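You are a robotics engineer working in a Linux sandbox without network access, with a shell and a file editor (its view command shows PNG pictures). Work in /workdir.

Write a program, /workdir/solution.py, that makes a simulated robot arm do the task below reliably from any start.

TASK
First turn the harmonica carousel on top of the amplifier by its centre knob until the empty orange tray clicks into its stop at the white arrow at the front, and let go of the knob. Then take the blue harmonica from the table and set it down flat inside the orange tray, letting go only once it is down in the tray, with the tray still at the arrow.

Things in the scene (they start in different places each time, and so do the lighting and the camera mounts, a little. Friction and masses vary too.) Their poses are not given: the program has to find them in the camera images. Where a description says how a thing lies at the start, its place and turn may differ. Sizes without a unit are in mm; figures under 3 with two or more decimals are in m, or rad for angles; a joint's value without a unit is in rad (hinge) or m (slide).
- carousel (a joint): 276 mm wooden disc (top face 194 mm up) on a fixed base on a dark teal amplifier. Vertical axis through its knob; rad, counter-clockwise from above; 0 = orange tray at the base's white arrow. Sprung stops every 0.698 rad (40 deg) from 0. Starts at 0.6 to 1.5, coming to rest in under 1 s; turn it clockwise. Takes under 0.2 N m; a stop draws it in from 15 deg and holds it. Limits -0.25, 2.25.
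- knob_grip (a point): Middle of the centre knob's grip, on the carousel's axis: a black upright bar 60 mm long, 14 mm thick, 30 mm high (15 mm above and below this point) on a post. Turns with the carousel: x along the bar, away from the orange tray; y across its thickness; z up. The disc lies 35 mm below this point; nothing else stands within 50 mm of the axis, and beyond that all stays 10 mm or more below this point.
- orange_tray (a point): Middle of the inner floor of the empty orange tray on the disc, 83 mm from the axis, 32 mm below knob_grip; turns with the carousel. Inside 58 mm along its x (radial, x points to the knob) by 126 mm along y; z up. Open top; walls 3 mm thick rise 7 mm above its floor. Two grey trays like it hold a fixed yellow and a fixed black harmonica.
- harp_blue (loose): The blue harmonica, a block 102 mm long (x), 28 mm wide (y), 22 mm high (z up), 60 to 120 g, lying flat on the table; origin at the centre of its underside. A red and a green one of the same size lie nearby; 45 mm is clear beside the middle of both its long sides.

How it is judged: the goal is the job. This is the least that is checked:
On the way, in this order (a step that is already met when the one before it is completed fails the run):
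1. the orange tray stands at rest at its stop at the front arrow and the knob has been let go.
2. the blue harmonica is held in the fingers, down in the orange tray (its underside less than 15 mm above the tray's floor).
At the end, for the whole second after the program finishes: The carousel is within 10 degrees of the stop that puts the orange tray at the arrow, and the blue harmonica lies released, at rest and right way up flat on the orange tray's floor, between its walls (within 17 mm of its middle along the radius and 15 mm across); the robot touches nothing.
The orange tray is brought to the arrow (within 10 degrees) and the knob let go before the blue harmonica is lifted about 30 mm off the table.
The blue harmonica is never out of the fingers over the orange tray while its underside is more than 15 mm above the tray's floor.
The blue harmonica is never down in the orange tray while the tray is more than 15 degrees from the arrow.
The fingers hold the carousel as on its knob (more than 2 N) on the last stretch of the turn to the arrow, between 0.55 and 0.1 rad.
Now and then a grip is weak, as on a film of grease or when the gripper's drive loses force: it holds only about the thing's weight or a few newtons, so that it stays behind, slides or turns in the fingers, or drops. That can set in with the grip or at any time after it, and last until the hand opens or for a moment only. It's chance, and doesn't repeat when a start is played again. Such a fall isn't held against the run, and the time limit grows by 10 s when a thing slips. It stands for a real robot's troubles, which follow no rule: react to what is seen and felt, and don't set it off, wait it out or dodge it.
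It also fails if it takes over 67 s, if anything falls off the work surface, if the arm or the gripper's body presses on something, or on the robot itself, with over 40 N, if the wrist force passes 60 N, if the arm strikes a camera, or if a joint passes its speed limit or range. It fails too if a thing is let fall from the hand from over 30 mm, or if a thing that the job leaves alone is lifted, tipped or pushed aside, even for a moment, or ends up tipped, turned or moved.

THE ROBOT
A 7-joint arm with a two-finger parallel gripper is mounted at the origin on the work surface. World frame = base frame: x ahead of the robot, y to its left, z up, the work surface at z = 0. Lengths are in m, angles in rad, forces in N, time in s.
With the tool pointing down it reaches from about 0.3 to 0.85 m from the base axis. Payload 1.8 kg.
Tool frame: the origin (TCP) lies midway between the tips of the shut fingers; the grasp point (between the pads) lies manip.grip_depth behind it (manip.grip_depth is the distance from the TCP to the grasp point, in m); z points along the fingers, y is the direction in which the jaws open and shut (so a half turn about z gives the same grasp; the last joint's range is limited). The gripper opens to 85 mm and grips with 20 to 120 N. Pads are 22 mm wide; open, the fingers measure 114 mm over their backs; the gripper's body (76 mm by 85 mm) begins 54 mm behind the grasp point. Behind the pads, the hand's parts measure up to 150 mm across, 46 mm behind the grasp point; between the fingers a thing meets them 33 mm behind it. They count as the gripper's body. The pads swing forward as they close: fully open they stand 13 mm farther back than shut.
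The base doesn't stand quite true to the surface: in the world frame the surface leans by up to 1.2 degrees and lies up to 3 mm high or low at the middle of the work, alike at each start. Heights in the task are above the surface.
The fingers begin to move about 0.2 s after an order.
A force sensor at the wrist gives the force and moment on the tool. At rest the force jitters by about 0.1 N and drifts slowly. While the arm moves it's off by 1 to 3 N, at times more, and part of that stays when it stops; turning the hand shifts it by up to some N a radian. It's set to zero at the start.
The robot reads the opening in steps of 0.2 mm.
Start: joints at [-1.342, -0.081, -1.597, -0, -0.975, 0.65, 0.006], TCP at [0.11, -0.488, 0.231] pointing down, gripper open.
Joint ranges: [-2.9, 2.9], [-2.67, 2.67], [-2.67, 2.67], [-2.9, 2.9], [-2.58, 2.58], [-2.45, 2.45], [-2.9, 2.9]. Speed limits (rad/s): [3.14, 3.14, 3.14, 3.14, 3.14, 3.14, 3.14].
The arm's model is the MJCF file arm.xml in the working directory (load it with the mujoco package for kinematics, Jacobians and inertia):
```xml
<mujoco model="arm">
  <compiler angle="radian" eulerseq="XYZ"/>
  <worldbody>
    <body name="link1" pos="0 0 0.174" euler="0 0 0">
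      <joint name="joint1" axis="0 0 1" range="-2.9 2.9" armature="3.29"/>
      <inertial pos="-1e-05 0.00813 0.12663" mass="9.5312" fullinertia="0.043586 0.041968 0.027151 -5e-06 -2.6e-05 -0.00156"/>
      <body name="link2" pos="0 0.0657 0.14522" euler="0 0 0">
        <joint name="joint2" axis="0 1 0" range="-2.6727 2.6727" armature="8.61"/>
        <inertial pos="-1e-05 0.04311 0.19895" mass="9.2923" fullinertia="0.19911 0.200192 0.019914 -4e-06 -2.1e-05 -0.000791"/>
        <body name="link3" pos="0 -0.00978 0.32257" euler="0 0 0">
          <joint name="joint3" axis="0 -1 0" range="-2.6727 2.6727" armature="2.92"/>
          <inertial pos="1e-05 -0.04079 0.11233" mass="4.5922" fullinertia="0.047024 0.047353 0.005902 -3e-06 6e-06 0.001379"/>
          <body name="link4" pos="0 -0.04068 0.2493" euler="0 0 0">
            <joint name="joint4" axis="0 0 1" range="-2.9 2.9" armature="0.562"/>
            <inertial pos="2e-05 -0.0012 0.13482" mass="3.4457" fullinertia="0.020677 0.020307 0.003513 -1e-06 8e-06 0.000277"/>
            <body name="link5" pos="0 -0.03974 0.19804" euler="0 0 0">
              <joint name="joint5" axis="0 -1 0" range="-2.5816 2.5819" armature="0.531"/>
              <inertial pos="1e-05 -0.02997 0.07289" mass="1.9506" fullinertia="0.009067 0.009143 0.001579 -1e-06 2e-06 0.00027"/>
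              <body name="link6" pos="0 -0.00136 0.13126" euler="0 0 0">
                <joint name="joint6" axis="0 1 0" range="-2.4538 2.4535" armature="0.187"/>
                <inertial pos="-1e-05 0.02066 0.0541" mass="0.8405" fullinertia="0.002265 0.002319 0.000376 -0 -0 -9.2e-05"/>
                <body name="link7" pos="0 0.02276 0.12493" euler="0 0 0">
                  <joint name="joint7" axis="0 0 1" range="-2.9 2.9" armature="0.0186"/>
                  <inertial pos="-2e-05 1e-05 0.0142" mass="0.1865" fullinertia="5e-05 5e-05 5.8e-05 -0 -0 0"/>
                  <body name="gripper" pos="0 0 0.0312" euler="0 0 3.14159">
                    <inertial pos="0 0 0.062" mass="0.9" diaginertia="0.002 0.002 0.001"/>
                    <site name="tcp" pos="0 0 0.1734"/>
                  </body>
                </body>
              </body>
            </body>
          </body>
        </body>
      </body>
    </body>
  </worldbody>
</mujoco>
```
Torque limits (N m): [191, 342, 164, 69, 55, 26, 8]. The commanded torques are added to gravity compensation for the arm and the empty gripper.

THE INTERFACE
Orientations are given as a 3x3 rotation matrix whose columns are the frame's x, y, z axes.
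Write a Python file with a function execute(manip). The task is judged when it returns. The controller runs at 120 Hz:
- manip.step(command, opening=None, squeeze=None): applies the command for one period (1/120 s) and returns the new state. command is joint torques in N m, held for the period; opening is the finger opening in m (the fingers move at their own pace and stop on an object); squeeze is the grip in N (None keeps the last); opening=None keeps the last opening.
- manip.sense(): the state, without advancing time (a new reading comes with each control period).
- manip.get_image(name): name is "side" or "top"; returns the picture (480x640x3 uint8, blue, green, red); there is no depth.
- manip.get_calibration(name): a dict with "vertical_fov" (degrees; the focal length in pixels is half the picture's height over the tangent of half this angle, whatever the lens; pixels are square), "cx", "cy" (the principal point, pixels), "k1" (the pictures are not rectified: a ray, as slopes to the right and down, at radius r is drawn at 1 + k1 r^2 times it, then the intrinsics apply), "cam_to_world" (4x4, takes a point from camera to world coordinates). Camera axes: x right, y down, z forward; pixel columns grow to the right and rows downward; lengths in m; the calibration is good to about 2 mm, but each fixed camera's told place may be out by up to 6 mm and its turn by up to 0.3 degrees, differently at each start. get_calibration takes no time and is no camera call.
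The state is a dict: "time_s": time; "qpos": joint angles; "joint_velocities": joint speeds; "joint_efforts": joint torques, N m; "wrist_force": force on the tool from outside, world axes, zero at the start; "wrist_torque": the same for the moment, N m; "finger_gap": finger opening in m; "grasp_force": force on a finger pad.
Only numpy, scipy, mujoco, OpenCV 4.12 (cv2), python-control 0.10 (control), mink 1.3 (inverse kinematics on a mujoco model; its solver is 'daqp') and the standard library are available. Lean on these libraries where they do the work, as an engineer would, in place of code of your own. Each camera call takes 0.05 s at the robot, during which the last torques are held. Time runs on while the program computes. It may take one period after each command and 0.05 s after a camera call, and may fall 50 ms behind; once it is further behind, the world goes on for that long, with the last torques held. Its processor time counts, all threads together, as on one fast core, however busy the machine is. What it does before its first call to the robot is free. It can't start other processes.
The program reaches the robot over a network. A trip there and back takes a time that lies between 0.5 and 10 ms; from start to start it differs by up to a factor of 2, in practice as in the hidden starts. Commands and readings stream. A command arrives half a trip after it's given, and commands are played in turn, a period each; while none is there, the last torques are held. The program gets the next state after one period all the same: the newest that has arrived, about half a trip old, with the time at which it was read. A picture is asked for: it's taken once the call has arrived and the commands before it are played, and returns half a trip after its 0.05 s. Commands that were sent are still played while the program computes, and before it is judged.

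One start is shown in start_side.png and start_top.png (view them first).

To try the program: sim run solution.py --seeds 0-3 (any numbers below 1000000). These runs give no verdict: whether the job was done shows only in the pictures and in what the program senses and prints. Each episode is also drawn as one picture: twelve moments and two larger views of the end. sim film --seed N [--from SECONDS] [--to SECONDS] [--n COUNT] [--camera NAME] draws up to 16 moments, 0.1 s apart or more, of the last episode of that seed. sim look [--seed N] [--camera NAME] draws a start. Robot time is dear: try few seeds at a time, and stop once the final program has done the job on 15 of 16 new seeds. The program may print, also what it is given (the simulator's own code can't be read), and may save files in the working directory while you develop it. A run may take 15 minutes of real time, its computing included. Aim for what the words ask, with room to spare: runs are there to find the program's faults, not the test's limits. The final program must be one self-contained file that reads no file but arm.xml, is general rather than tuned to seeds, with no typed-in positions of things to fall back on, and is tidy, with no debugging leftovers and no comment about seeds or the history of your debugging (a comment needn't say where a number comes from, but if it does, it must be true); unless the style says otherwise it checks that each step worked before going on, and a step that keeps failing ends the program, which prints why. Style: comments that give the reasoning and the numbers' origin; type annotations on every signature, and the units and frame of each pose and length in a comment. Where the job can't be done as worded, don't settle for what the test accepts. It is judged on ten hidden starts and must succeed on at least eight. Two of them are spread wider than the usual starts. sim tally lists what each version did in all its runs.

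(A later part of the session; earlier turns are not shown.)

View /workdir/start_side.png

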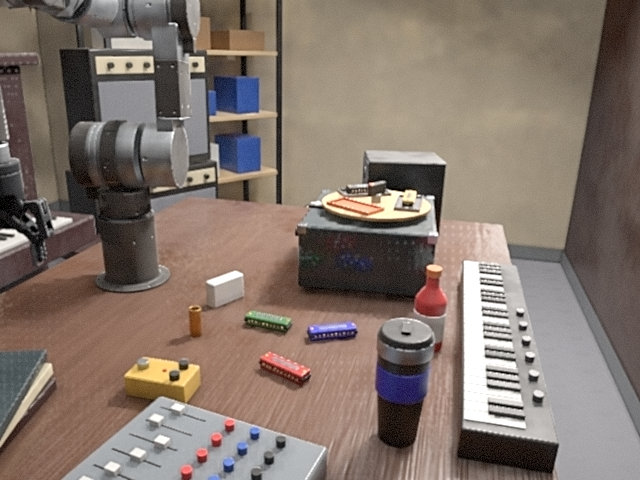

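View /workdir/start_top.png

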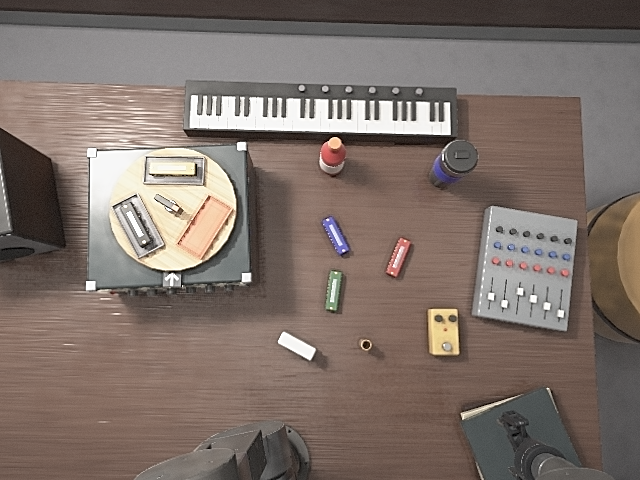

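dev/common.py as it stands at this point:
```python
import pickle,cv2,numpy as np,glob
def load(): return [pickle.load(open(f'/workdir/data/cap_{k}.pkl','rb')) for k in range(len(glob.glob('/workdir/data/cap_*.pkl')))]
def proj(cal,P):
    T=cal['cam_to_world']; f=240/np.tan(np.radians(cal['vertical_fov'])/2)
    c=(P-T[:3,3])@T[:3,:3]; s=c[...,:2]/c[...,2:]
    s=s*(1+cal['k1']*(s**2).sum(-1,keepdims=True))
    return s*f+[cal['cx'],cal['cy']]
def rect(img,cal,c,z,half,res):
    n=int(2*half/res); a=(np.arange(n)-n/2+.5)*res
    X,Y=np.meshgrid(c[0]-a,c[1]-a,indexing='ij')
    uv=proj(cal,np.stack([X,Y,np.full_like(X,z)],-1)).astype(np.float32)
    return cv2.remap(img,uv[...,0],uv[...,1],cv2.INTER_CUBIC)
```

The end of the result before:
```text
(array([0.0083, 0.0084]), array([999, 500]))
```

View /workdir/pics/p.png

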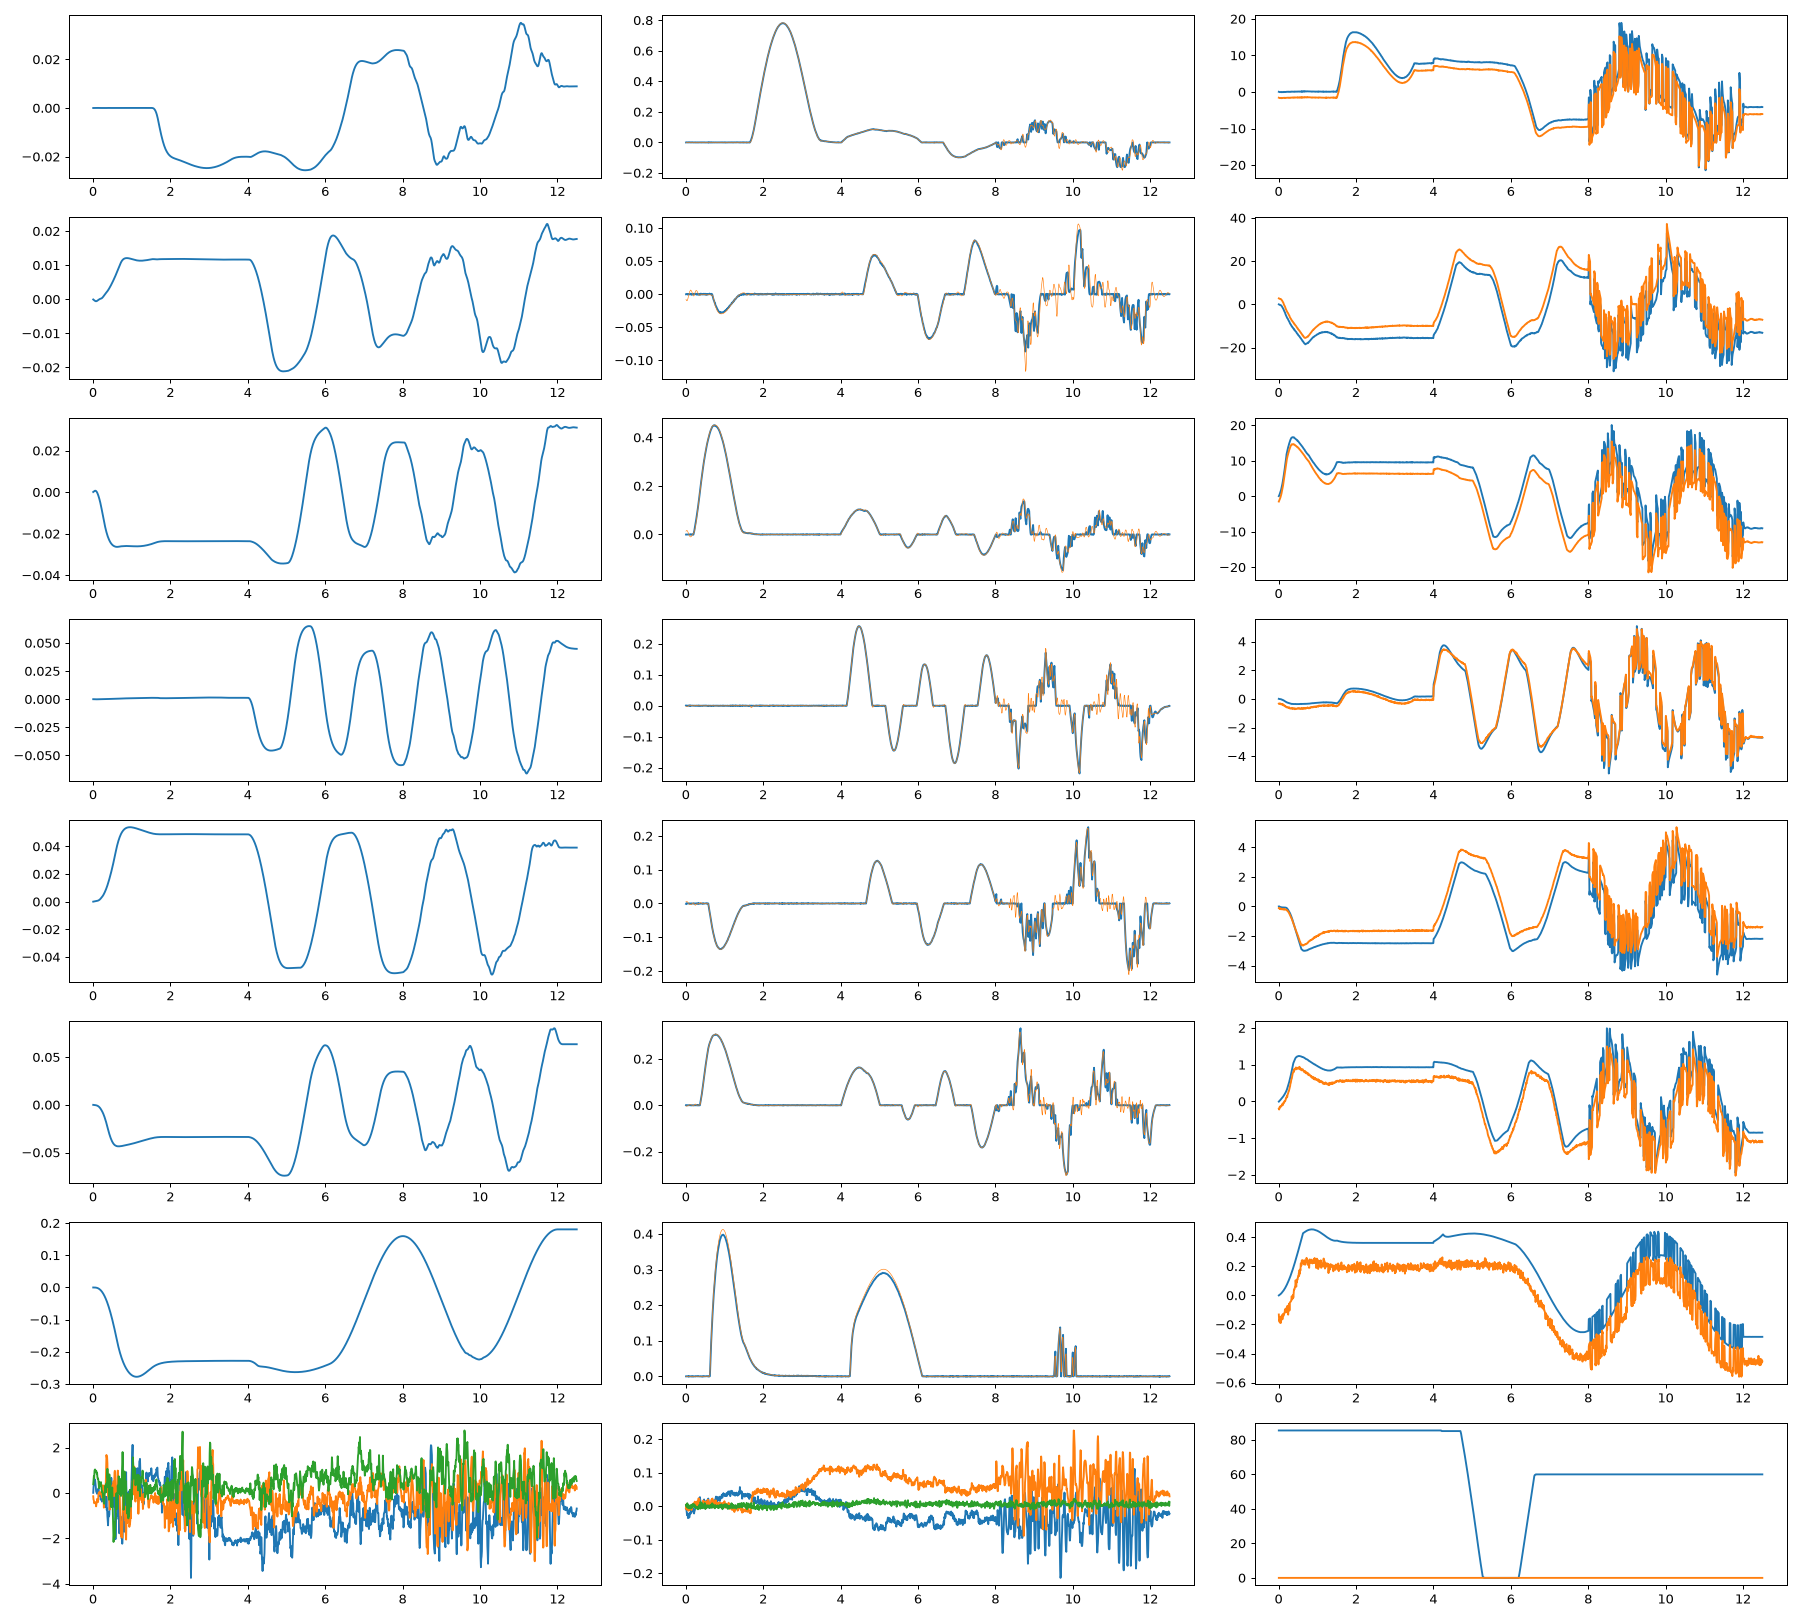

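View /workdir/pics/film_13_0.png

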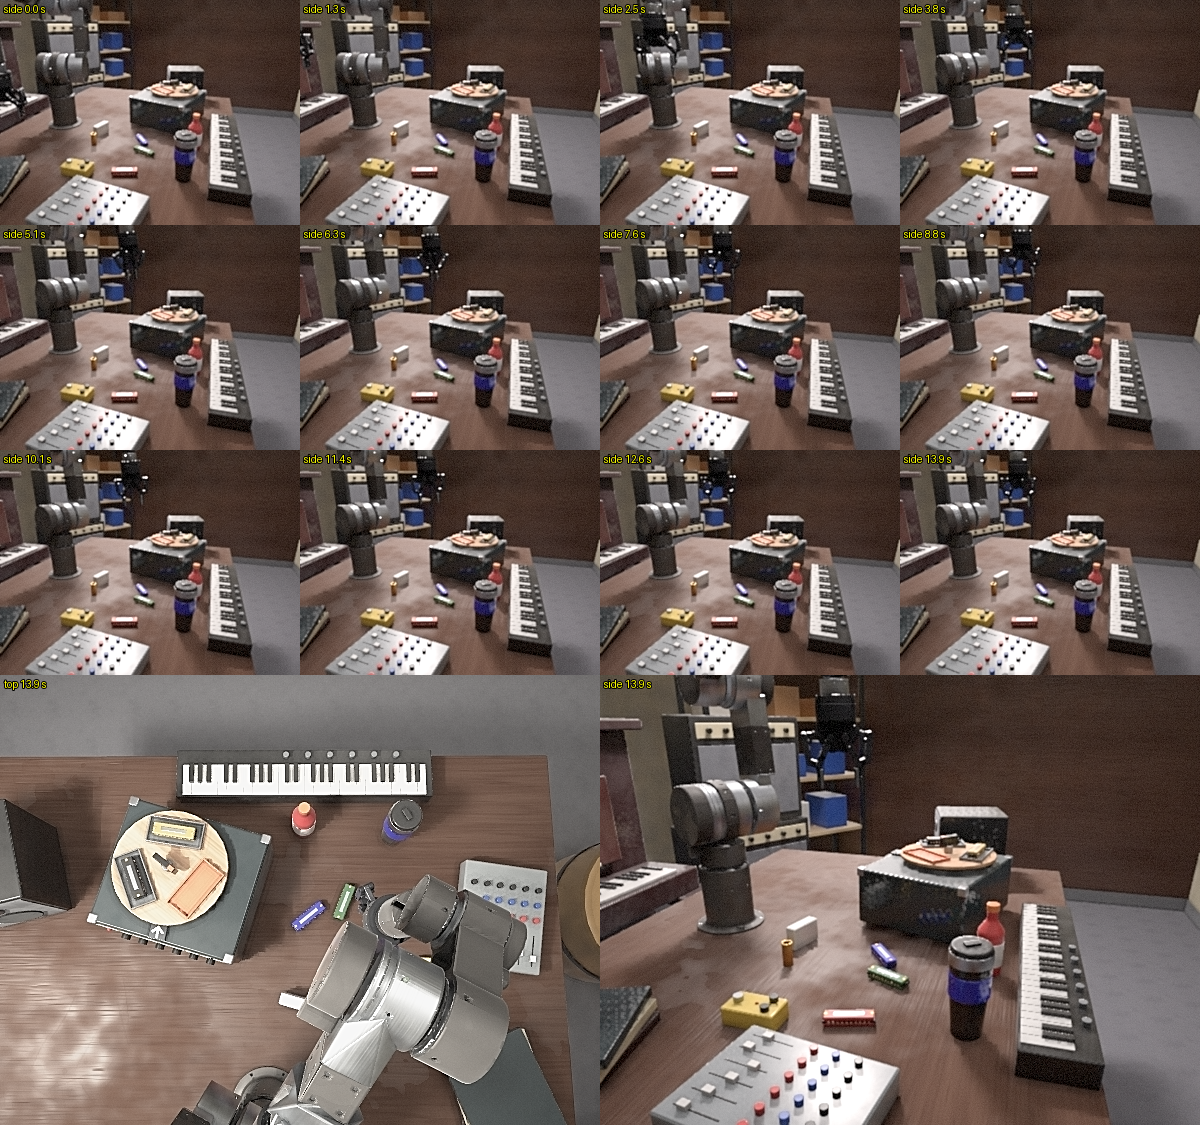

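```bash
cd /workdir; cat > dev/fit.py <<'E'
import pickle,numpy as np,mujoco
from scipy.signal import savgol_filter as sg
L=pickle.load(open('data/ident.pkl','rb'))[0]
t=L[:,0];q=L[:,1:8];v=L[:,8:15];e=L[:,15:22];u=L[:,22:29]
m=mujoco.MjModel.from_xml_path('arm.xml'); d=mujoco.MjData(m); B=m.dof_armature.copy(); m.dof_armature[:]=0
dt=1/120
ql=sg(q,7,3,axis=0); qd=sg(q,7,3,1,dt,axis=0); qdd=sg(q,7,3,2,dt,axis=0); a=sg(v,7,3,1,dt,axis=0)
TS=[];G=[]
for i in range(len(t)):
    d.qpos[:]=q[i]; d.qvel[:]=0; mujoco.mj_forward(m,d); G.append(d.qfrc_bias.copy())
    d.qvel[:]=qd[i]; d.qacc[:]=qdd[i]; mujoco.mj_inverse(m,d); TS.append(d.qfrc_inverse.copy())
TS=np.array(TS);G=np.array(G)
print('noise q',q[440:475].std(0),'v',v[1470:].std(0))
for j in range(7):
    # delay
    X=np.stack([np.roll(u[:,j],k) for k in range(5)]+[G[:,j],np.ones(len(t))],1)
    print(j,'effort~',np.linalg.lstsq(X[10:],e[10:,j],rcond=None)[0].round(2))
for j in range(7):
    k=(abs(v[:,j])>0.02)&(t<7.9)
    y=np.roll(u[:,j],1)+G[:,j]-TS[:,j]-B[j]*a[:,j]
    X=np.stack([np.sign(v[:,j]),v[:,j],np.ones(len(t))],1)
    if j==6: X=X[:,:2]
    c=np.linalg.lstsq(X[k],y[k],rcond=None)[0]; 
    th=np.cumsum((v[:,j]+np.roll(v[:,j],1))/2)*dt
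    from scipy.signal import butter,filtfilt
    b_,a_=butter(2,[2/60,14/60],'band'); 
    x=filtfilt(b_,a_,th-q[:,j])[980:1440]; yy=filtfilt(b_,a_,TS[:,j])[980:1440]
    print(j,c.round(3),(y[k]-X[k]@c).std().round(3),'G',G[:,j].mean().round(1),'K',x@yy/(x@x),np.corrcoef(x,yy)[0,1])
E
python dev/fit.py
```

```bash
cd /workdir/dev; python -c "
from common import *
D=load()
T=[]
for d in D:
  im=d['top'][0]; r=rect(im,d['top_cal'],(0.52,-0.18),0.011,0.2,0.001)
  b=r.astype(int); s=cv2.blur((b[...,0]-np.maximum(b[...,1],b[...,2])).clip(0).astype(np.float32),(40,40)); s[:60]=0
  y,x=np.unravel_index(s.argmax(),s.shape)
  c=(0.72-y*.001,0.02-x*.001)
  T.append(rect(im,d['top_cal'],c,0.011,0.08,0.0004))
cv2.imwrite('../pics/m0.png',np.vstack([np.hstack(T[r*4:r*4+4]) for r in range(3)]))
"
```

View /workdir/pics/m0.png

```text
noise q [1.19450313e-04 1.35257504e-06 1.56758716e-06 3.18372577e-06
 1.10982480e-06 1.12473859e-06 8.66458846e-07] v [0.00044578 0.00035232 0.00040138 0.00384786 0.00033881 0.00045021
 0.0003917 ]
0 effort~ [0.89 0.03 0.02 0.02 0.02 0.   0.08]
1 effort~ [0.95 0.02 0.01 0.01 0.02 1.02 1.23]
2 effort~ [0.94 0.02 0.01 0.01 0.02 0.99 0.22]
3 effort~ [ 0.94  0.02  0.01  0.01  0.01  0.96 -0.02]
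4 effort~ [ 0.95  0.02  0.01  0.01  0.02  1.05 -0.11]
5 effort~ [ 0.94  0.01  0.01  0.02  0.01  0.94 -0.03]
6 effort~ [ 9.30000e-01  5.00000e-02  1.00000e-02 -5.00000e-02  3.00000e-02
  1.67994e+03  0.00000e+00]
0 [ 7.866  5.643 -0.028] 0.118 G 0.0 K 3074.87301281048 0.9274043269336117
1 [15.275  9.421 -0.034] 0.213 G -31.2 K 5600.010685287836 0.9358876401920667
2 [ 9.593  5.358 -0.062] 0.111 G 35.5 K 2815.8683069503795 0.9548071612228449
3 [ 2.705  1.703 -0.008] 0.034 G -1.3 K 1104.236750643735 0.9551347677515524
4 [2.484 1.426 0.005] 0.018 G 3.2 K 981.0454308619381 0.9533791035383855
5 [ 0.935  0.432 -0.003] 0.009 G -0.1 K 410.0987160660271 0.9570264538187567
6 [0.362 0.22 ] 0.001 G -0.0 K 30.917454590005146 0.5071920531293147
```

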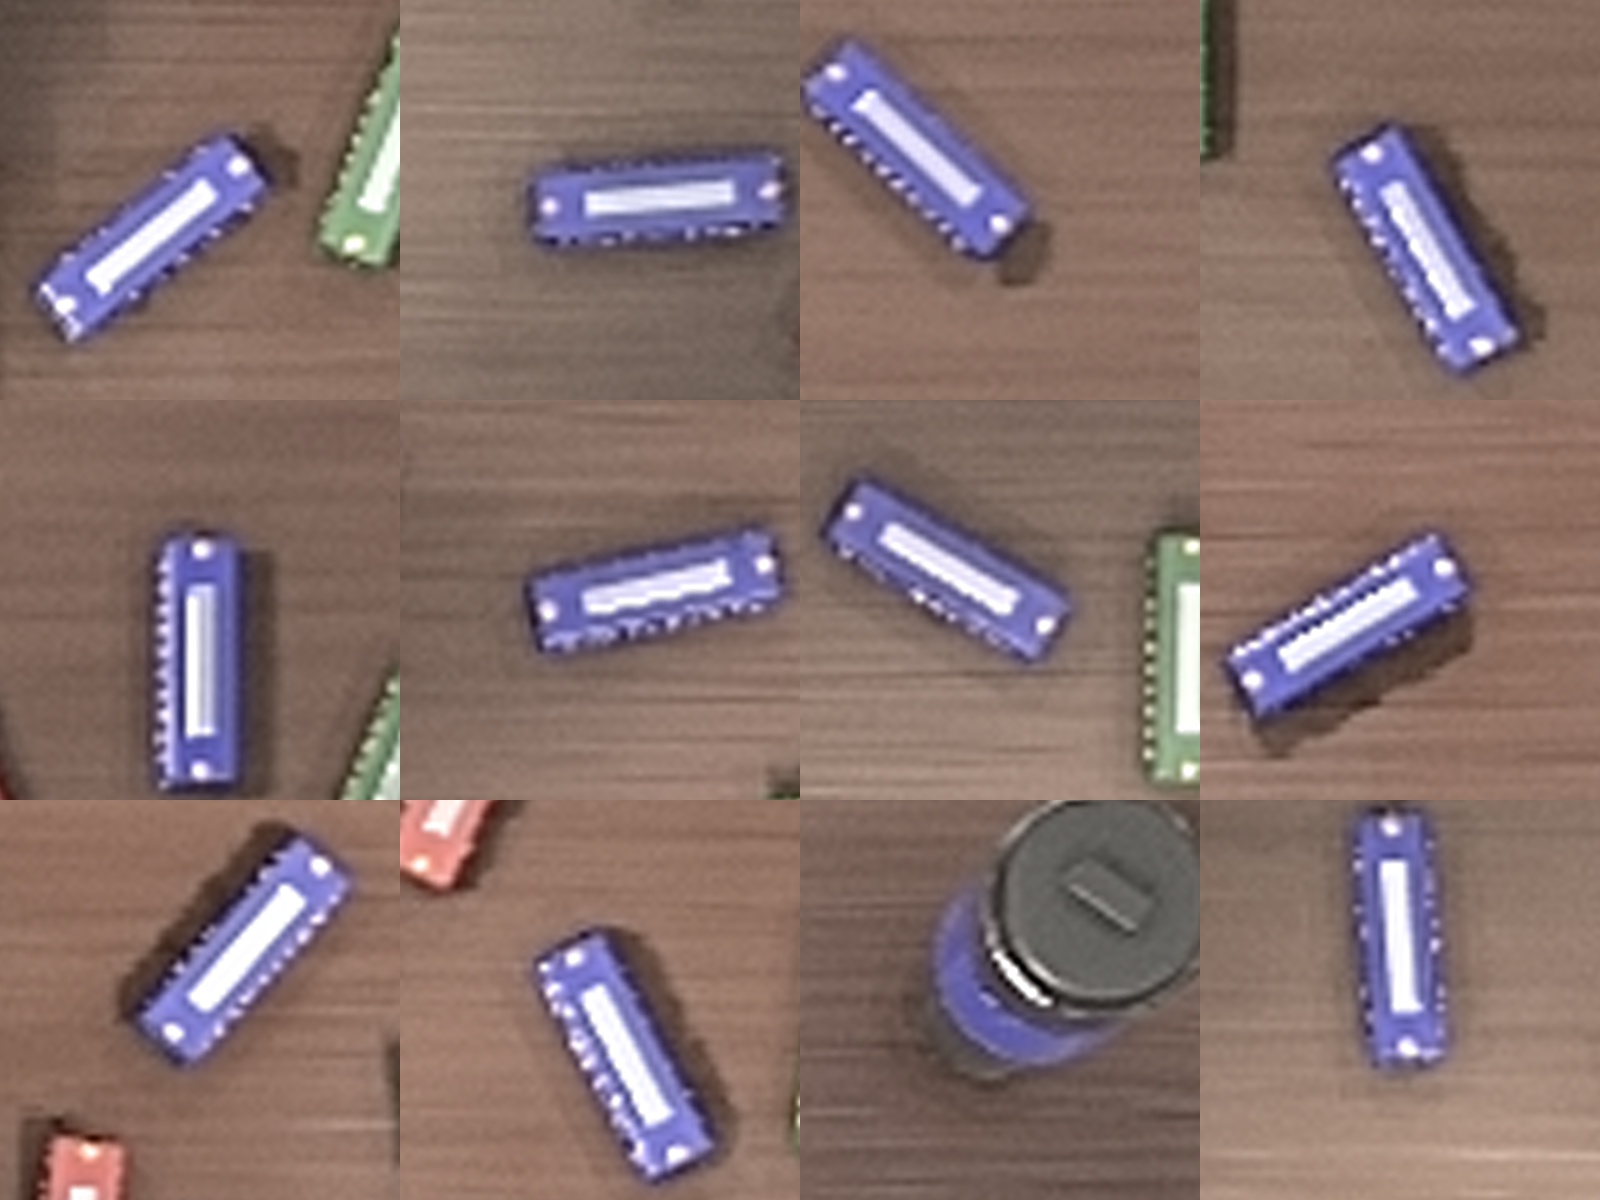

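```bash
cd /workdir; mkdir -p data/looks; time (for s in $(seq 100 179); do f=$(sim look --seed $s --camera top | sed 's/picture: //'); mv $f data/looks/top_$s.png; done); ls data/looks | wc -l; python -c "
import cv2,glob,numpy as np
I=[cv2.imread(f)[100:340,70:470] for f in sorted(glob.glob('data/looks/top*'))]
for j in range(2): cv2.imwrite(f'pics/m{j}.png',np.vstack([np.hstack(I[j*40+r*5:j*40+r*5+5]) for r in range(8)]))"
```

View /workdir/pics/m0.png

View /workdir/pics/m1.png

```text
80

real	6m38.937s
user	0m6.927s
sys	0m2.973s
```

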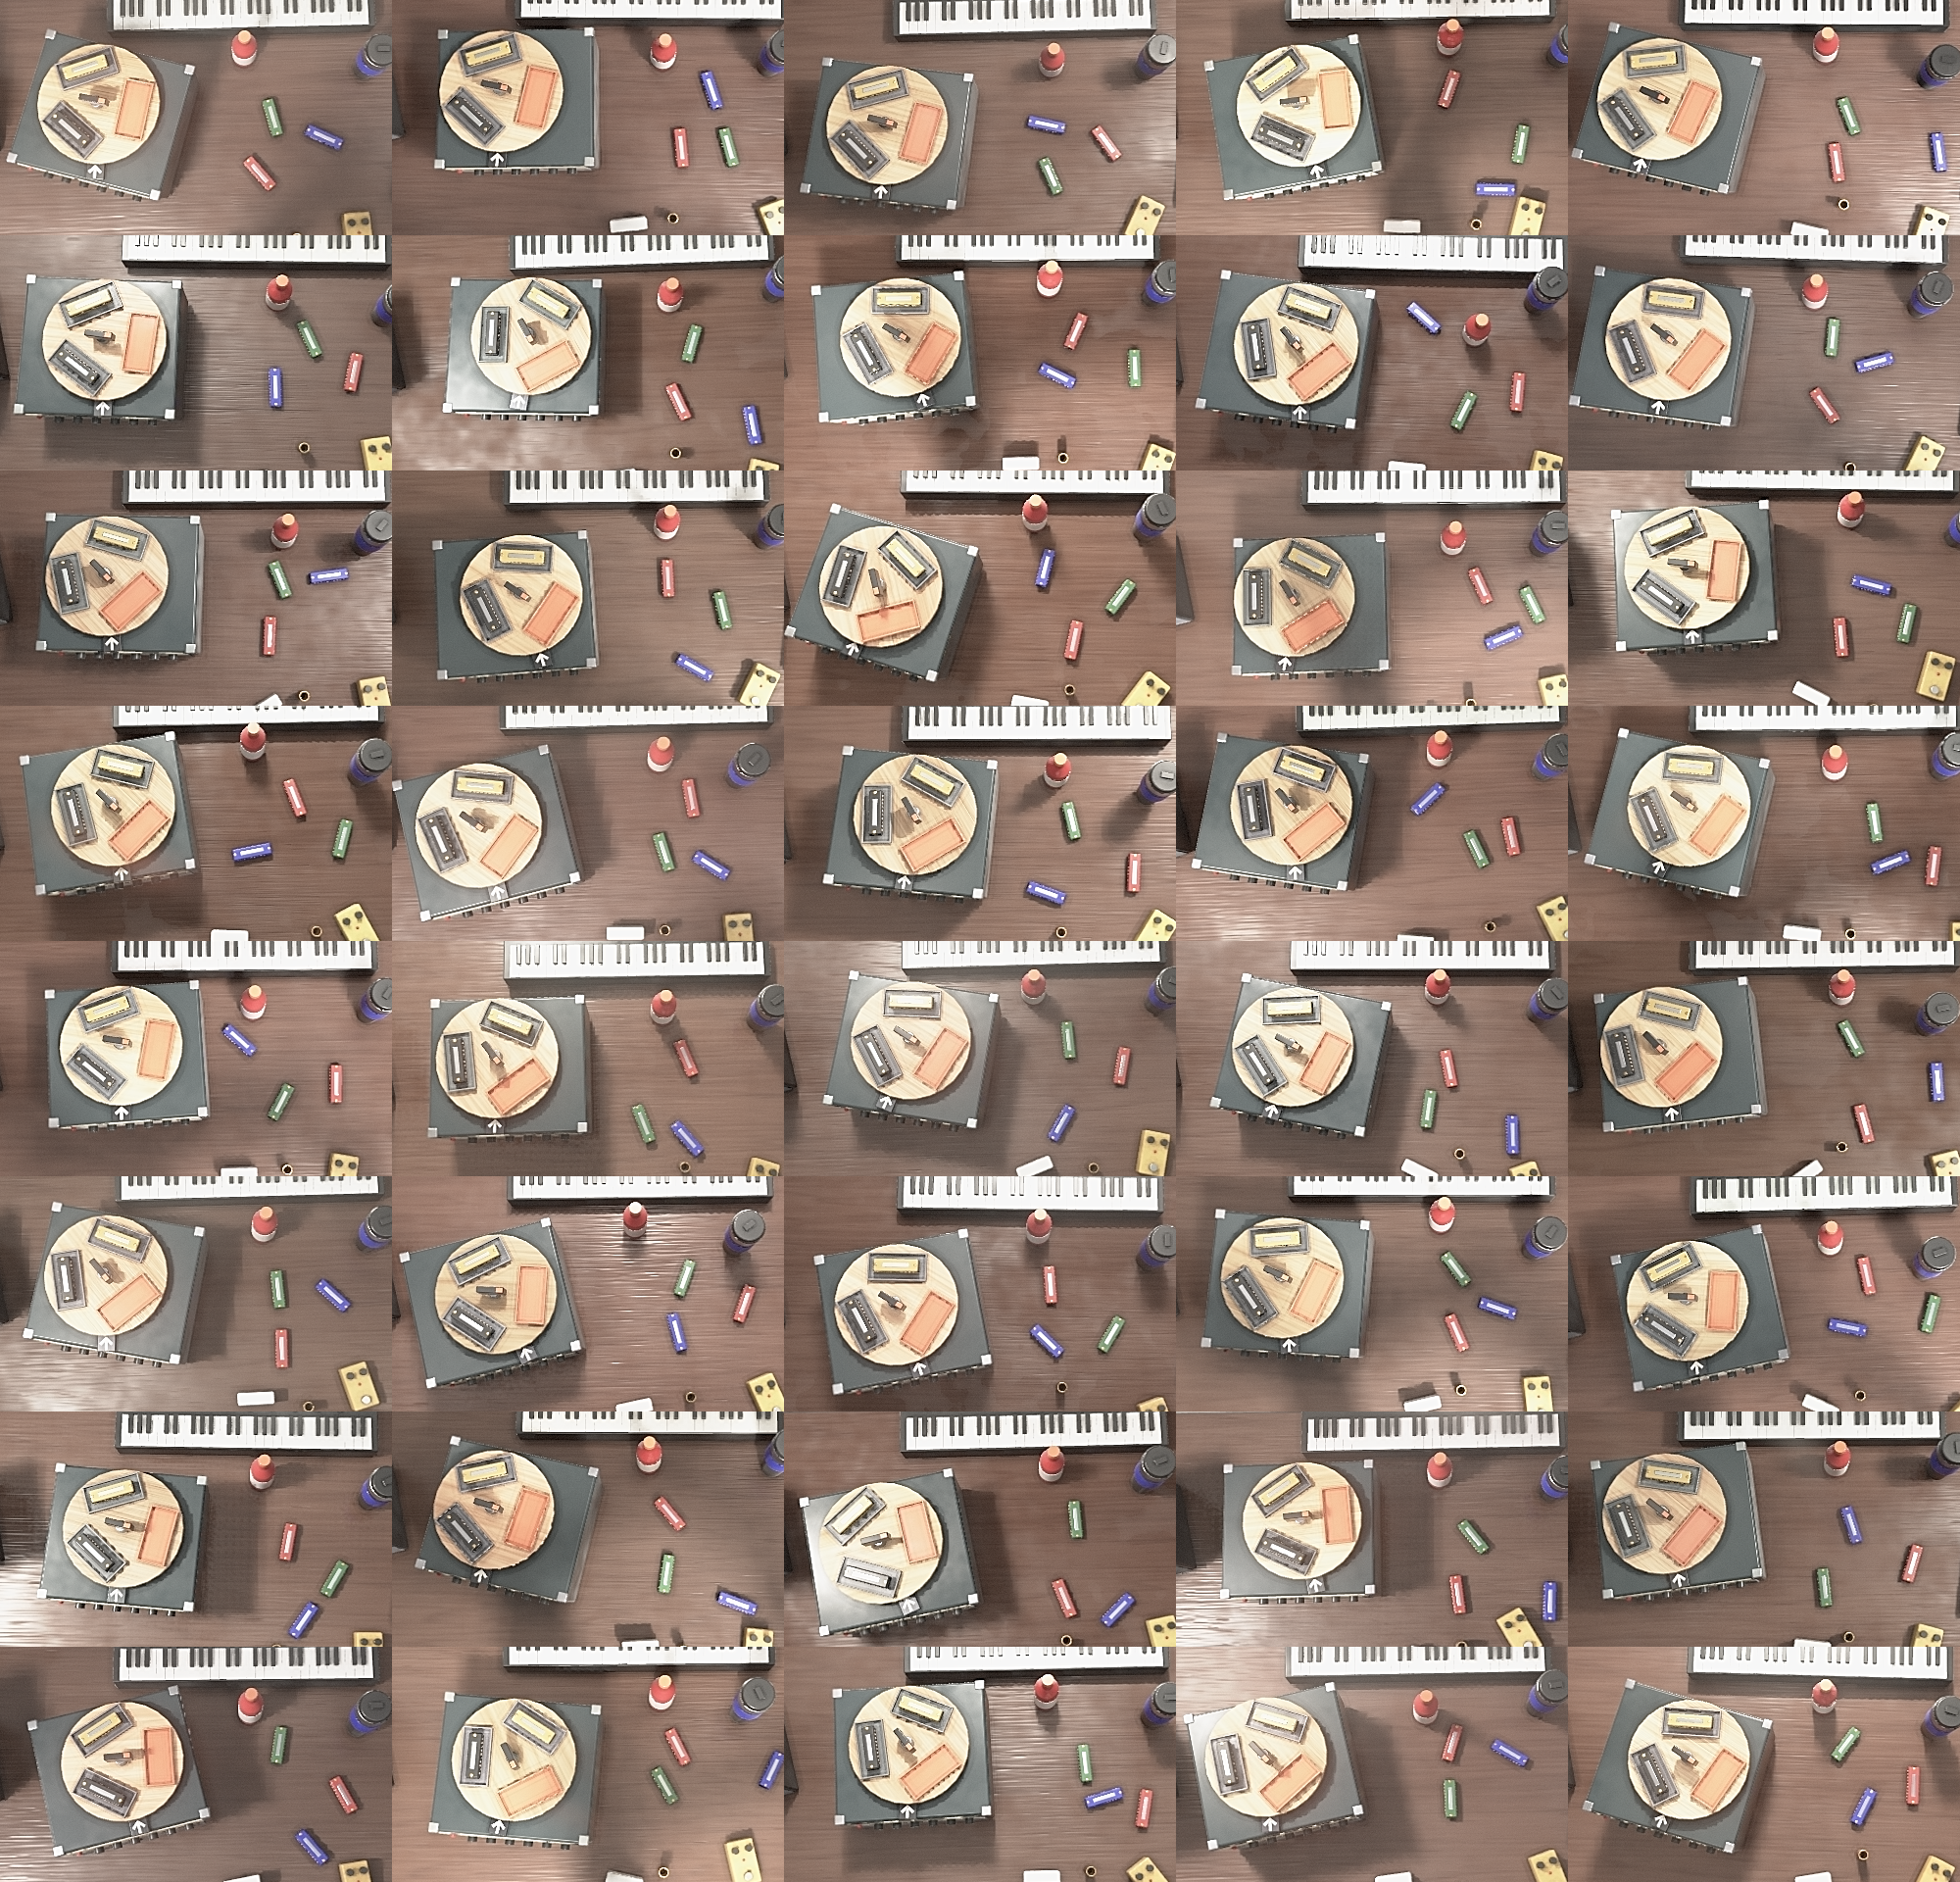

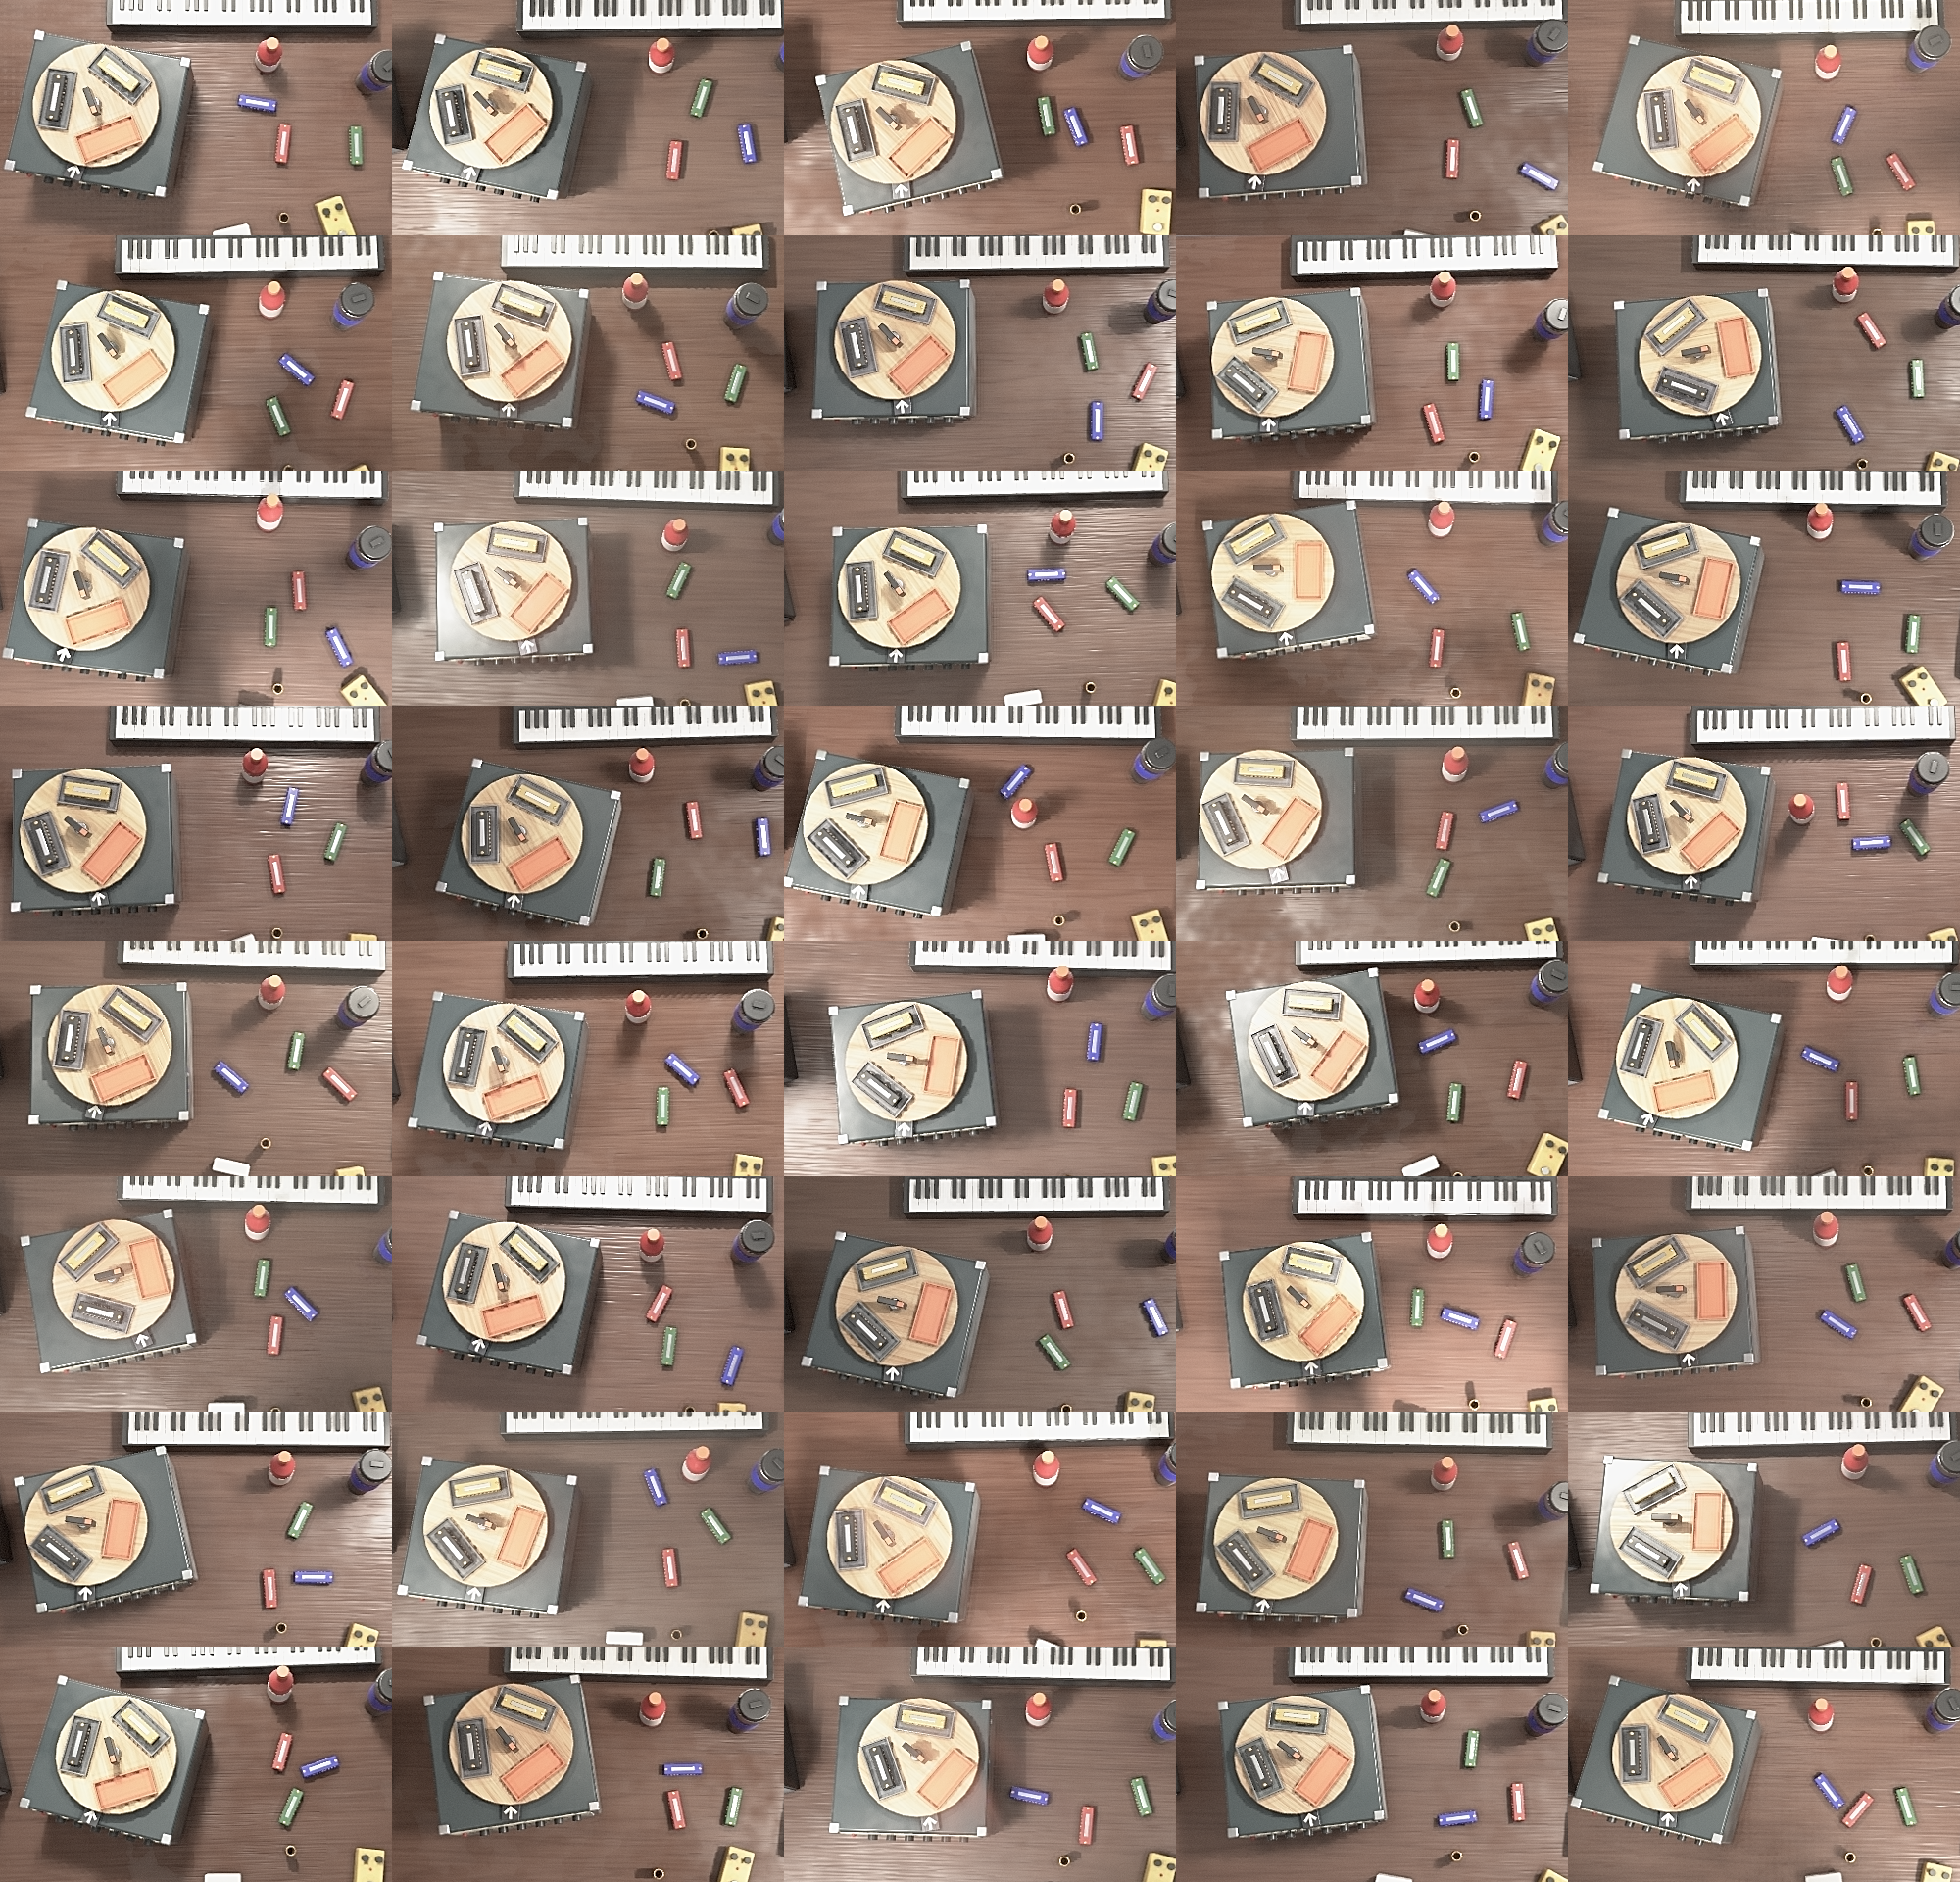

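```bash
cd /workdir/dev; cat > tri.py <<'E'
from common import *
D=load()
# enlarged views for measuring the bottle, tumbler, amplifier and arrow
d=D[1]
a=cv2.resize(d['side'][0][230:440,320:460],None,fx=4,fy=4,interpolation=cv2.INTER_CUBIC)
b=cv2.resize(d['top'][0][100:310,310:490],None,fx=4,fy=4,interpolation=cv2.INTER_CUBIC)
c=cv2.resize(D[6]['side'][0][150:300,270:450],None,fx=4,fy=4,interpolation=cv2.INTER_CUBIC)
r=rect(np.mean(D[7]['top'],0).astype(np.uint8),D[7]['top_cal'],(0.42,0.268),0.194,0.03,0.00025)
c=np.vstack([c,np.hstack([r,r*0,r*0])])
cv2.imwrite('../pics/m0.png',np.hstack([a,b,c]))
E
python tri.py
```

View /workdir/pics/m0.png

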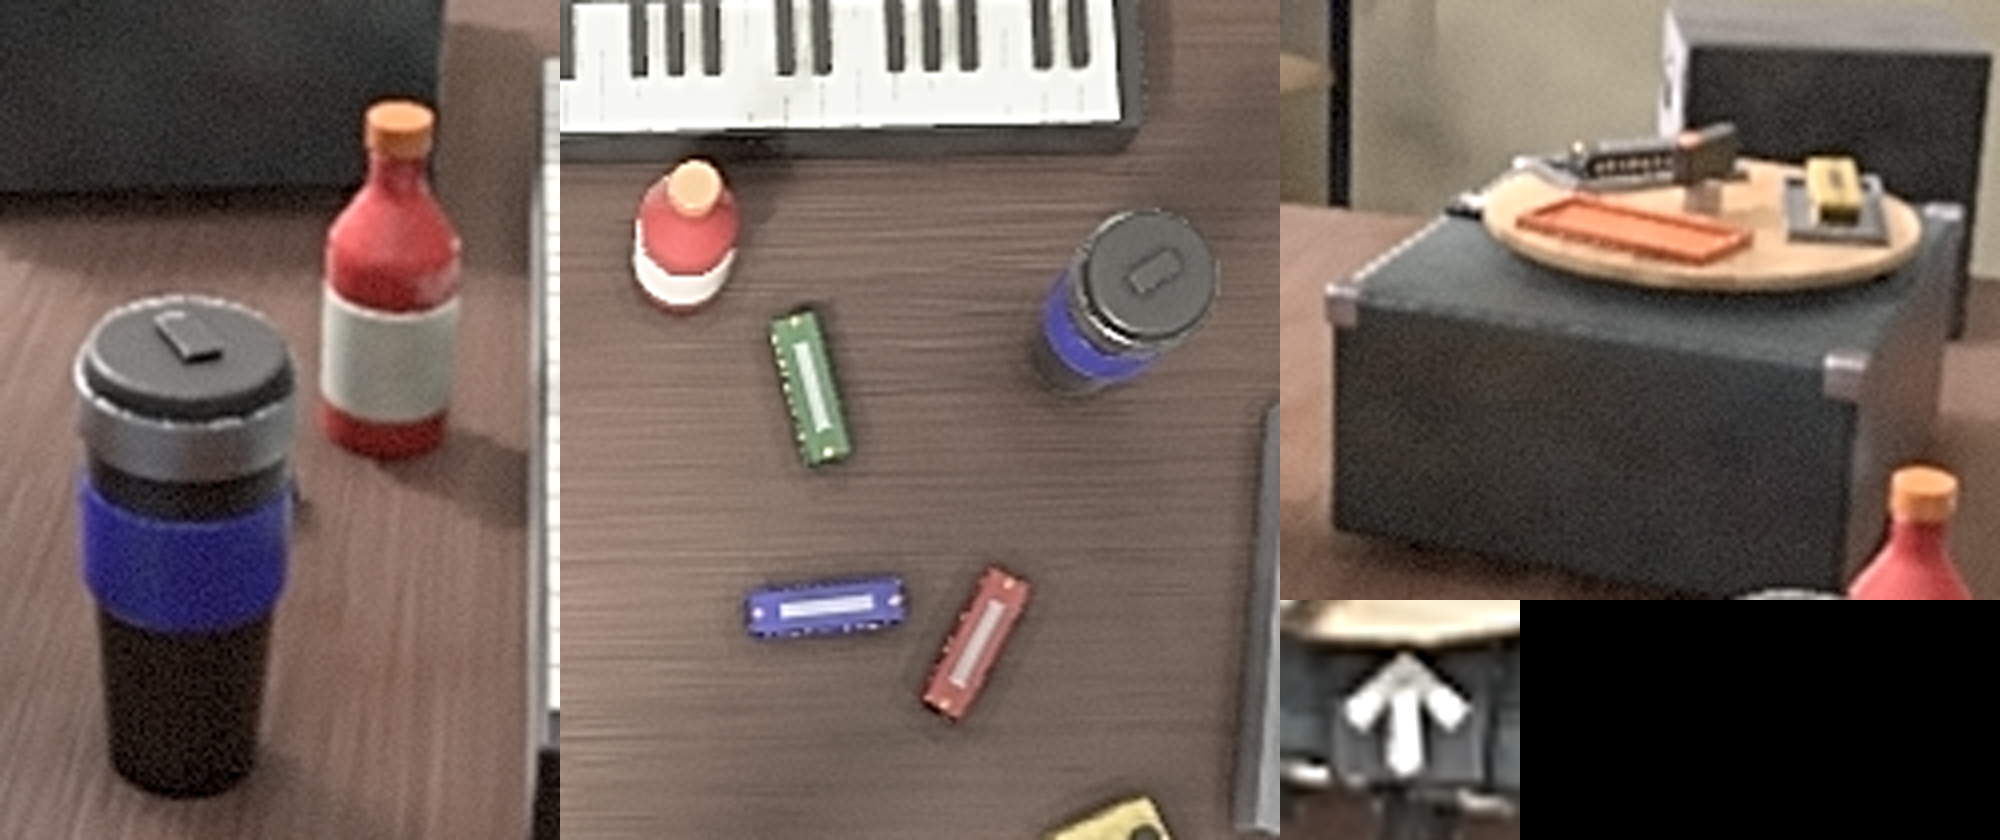

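```bash
cd /workdir/dev; cat > tri.py <<'E'
from common import *
from scipy.optimize import least_squares
D=load()
def tri(d,t,s):
    r=least_squares(lambda P:np.r_[proj(d['top_cal'],P)-t,proj(d['side_cal'],P)-s],[.5,0,.1]); return r.x.round(3),r.fun.round(1)
S=lambda x,y:(320+x/4-.4,230+y/4-.4); T=lambda x,y:(310+(x-560)/4-.4,100+y/4-.4)
d=D[1]
print('cap',tri(d,T(693,185),S(400,116)))
print('tumbler top',tri(d,T(1152,270),S(186,348)))
print('harp',tri(d,T(827,606),(291,339)))
cap=tri(d,T(693,185),S(400,116))[0]; tu=tri(d,T(1152,270),S(186,348))[0]
for z in (0,.05,.1,.12,.14): print(z,(proj(d['side_cal'],np.r_[cap[:2],z])-[320,230])*4,(proj(d['side_cal'],np.r_[tu[:2],z])-[320,230])*4)
for p,w in((cap,138),(tu,220)): print('dia',w/4/543*np.linalg.norm(p-d['side_cal']['cam_to_world'][:3,3]))
d=D[6]
S=lambda x,y:(270+(x-1280)/4-.4,150+y/4-.4)
print('corner',tri(d,(252,298),S(1342,289)),tri(d,(268,166),S(1845,360)),tri(d,(120,151),S(1945,208)),'arrow',tri(d,(167,283),S(1468,202)))
E
python tri.py
```

```text
cap (array([ 0.739, -0.14 ,  0.155]), array([-0.2, -1.2, -0.9,  0.3]))
tumbler top (array([ 0.677, -0.402,  0.167]), array([-0.1, -0.4, -0.2,  0.1]))
harp (array([ 0.503, -0.227,  0.008]), array([-0.2, -0.5, -0.4,  0. ]))
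0 [384.82321546 401.65013909] [185.06615477 717.23403069]
0.05 [388.03169338 312.64193699] [184.8880306  612.29233502]
0.1 [391.27414619 220.44627177] [184.64370769 502.32990734]
0.12 [392.5797365  182.64935229] [184.52569647 456.87981625]
0.14 [393.88980428 144.31621721] [184.39528268 410.56649218]
dia 0.0664932779555159
dia 0.08212779242191597
corner (array([0.392, 0.051, 0.168]), array([-0.3, -0.9, -1. ,  0. ])) (array([0.692, 0.022, 0.165]), array([-0.2, -1.1, -1. ,  0.2])) (array([0.722, 0.36 , 0.166]), array([-0.2, -1.6, -1.9,  0.5])) arrow (array([0.421, 0.237, 0.176]), array([-0. , -0.1, -0.2,  0. ]))
```

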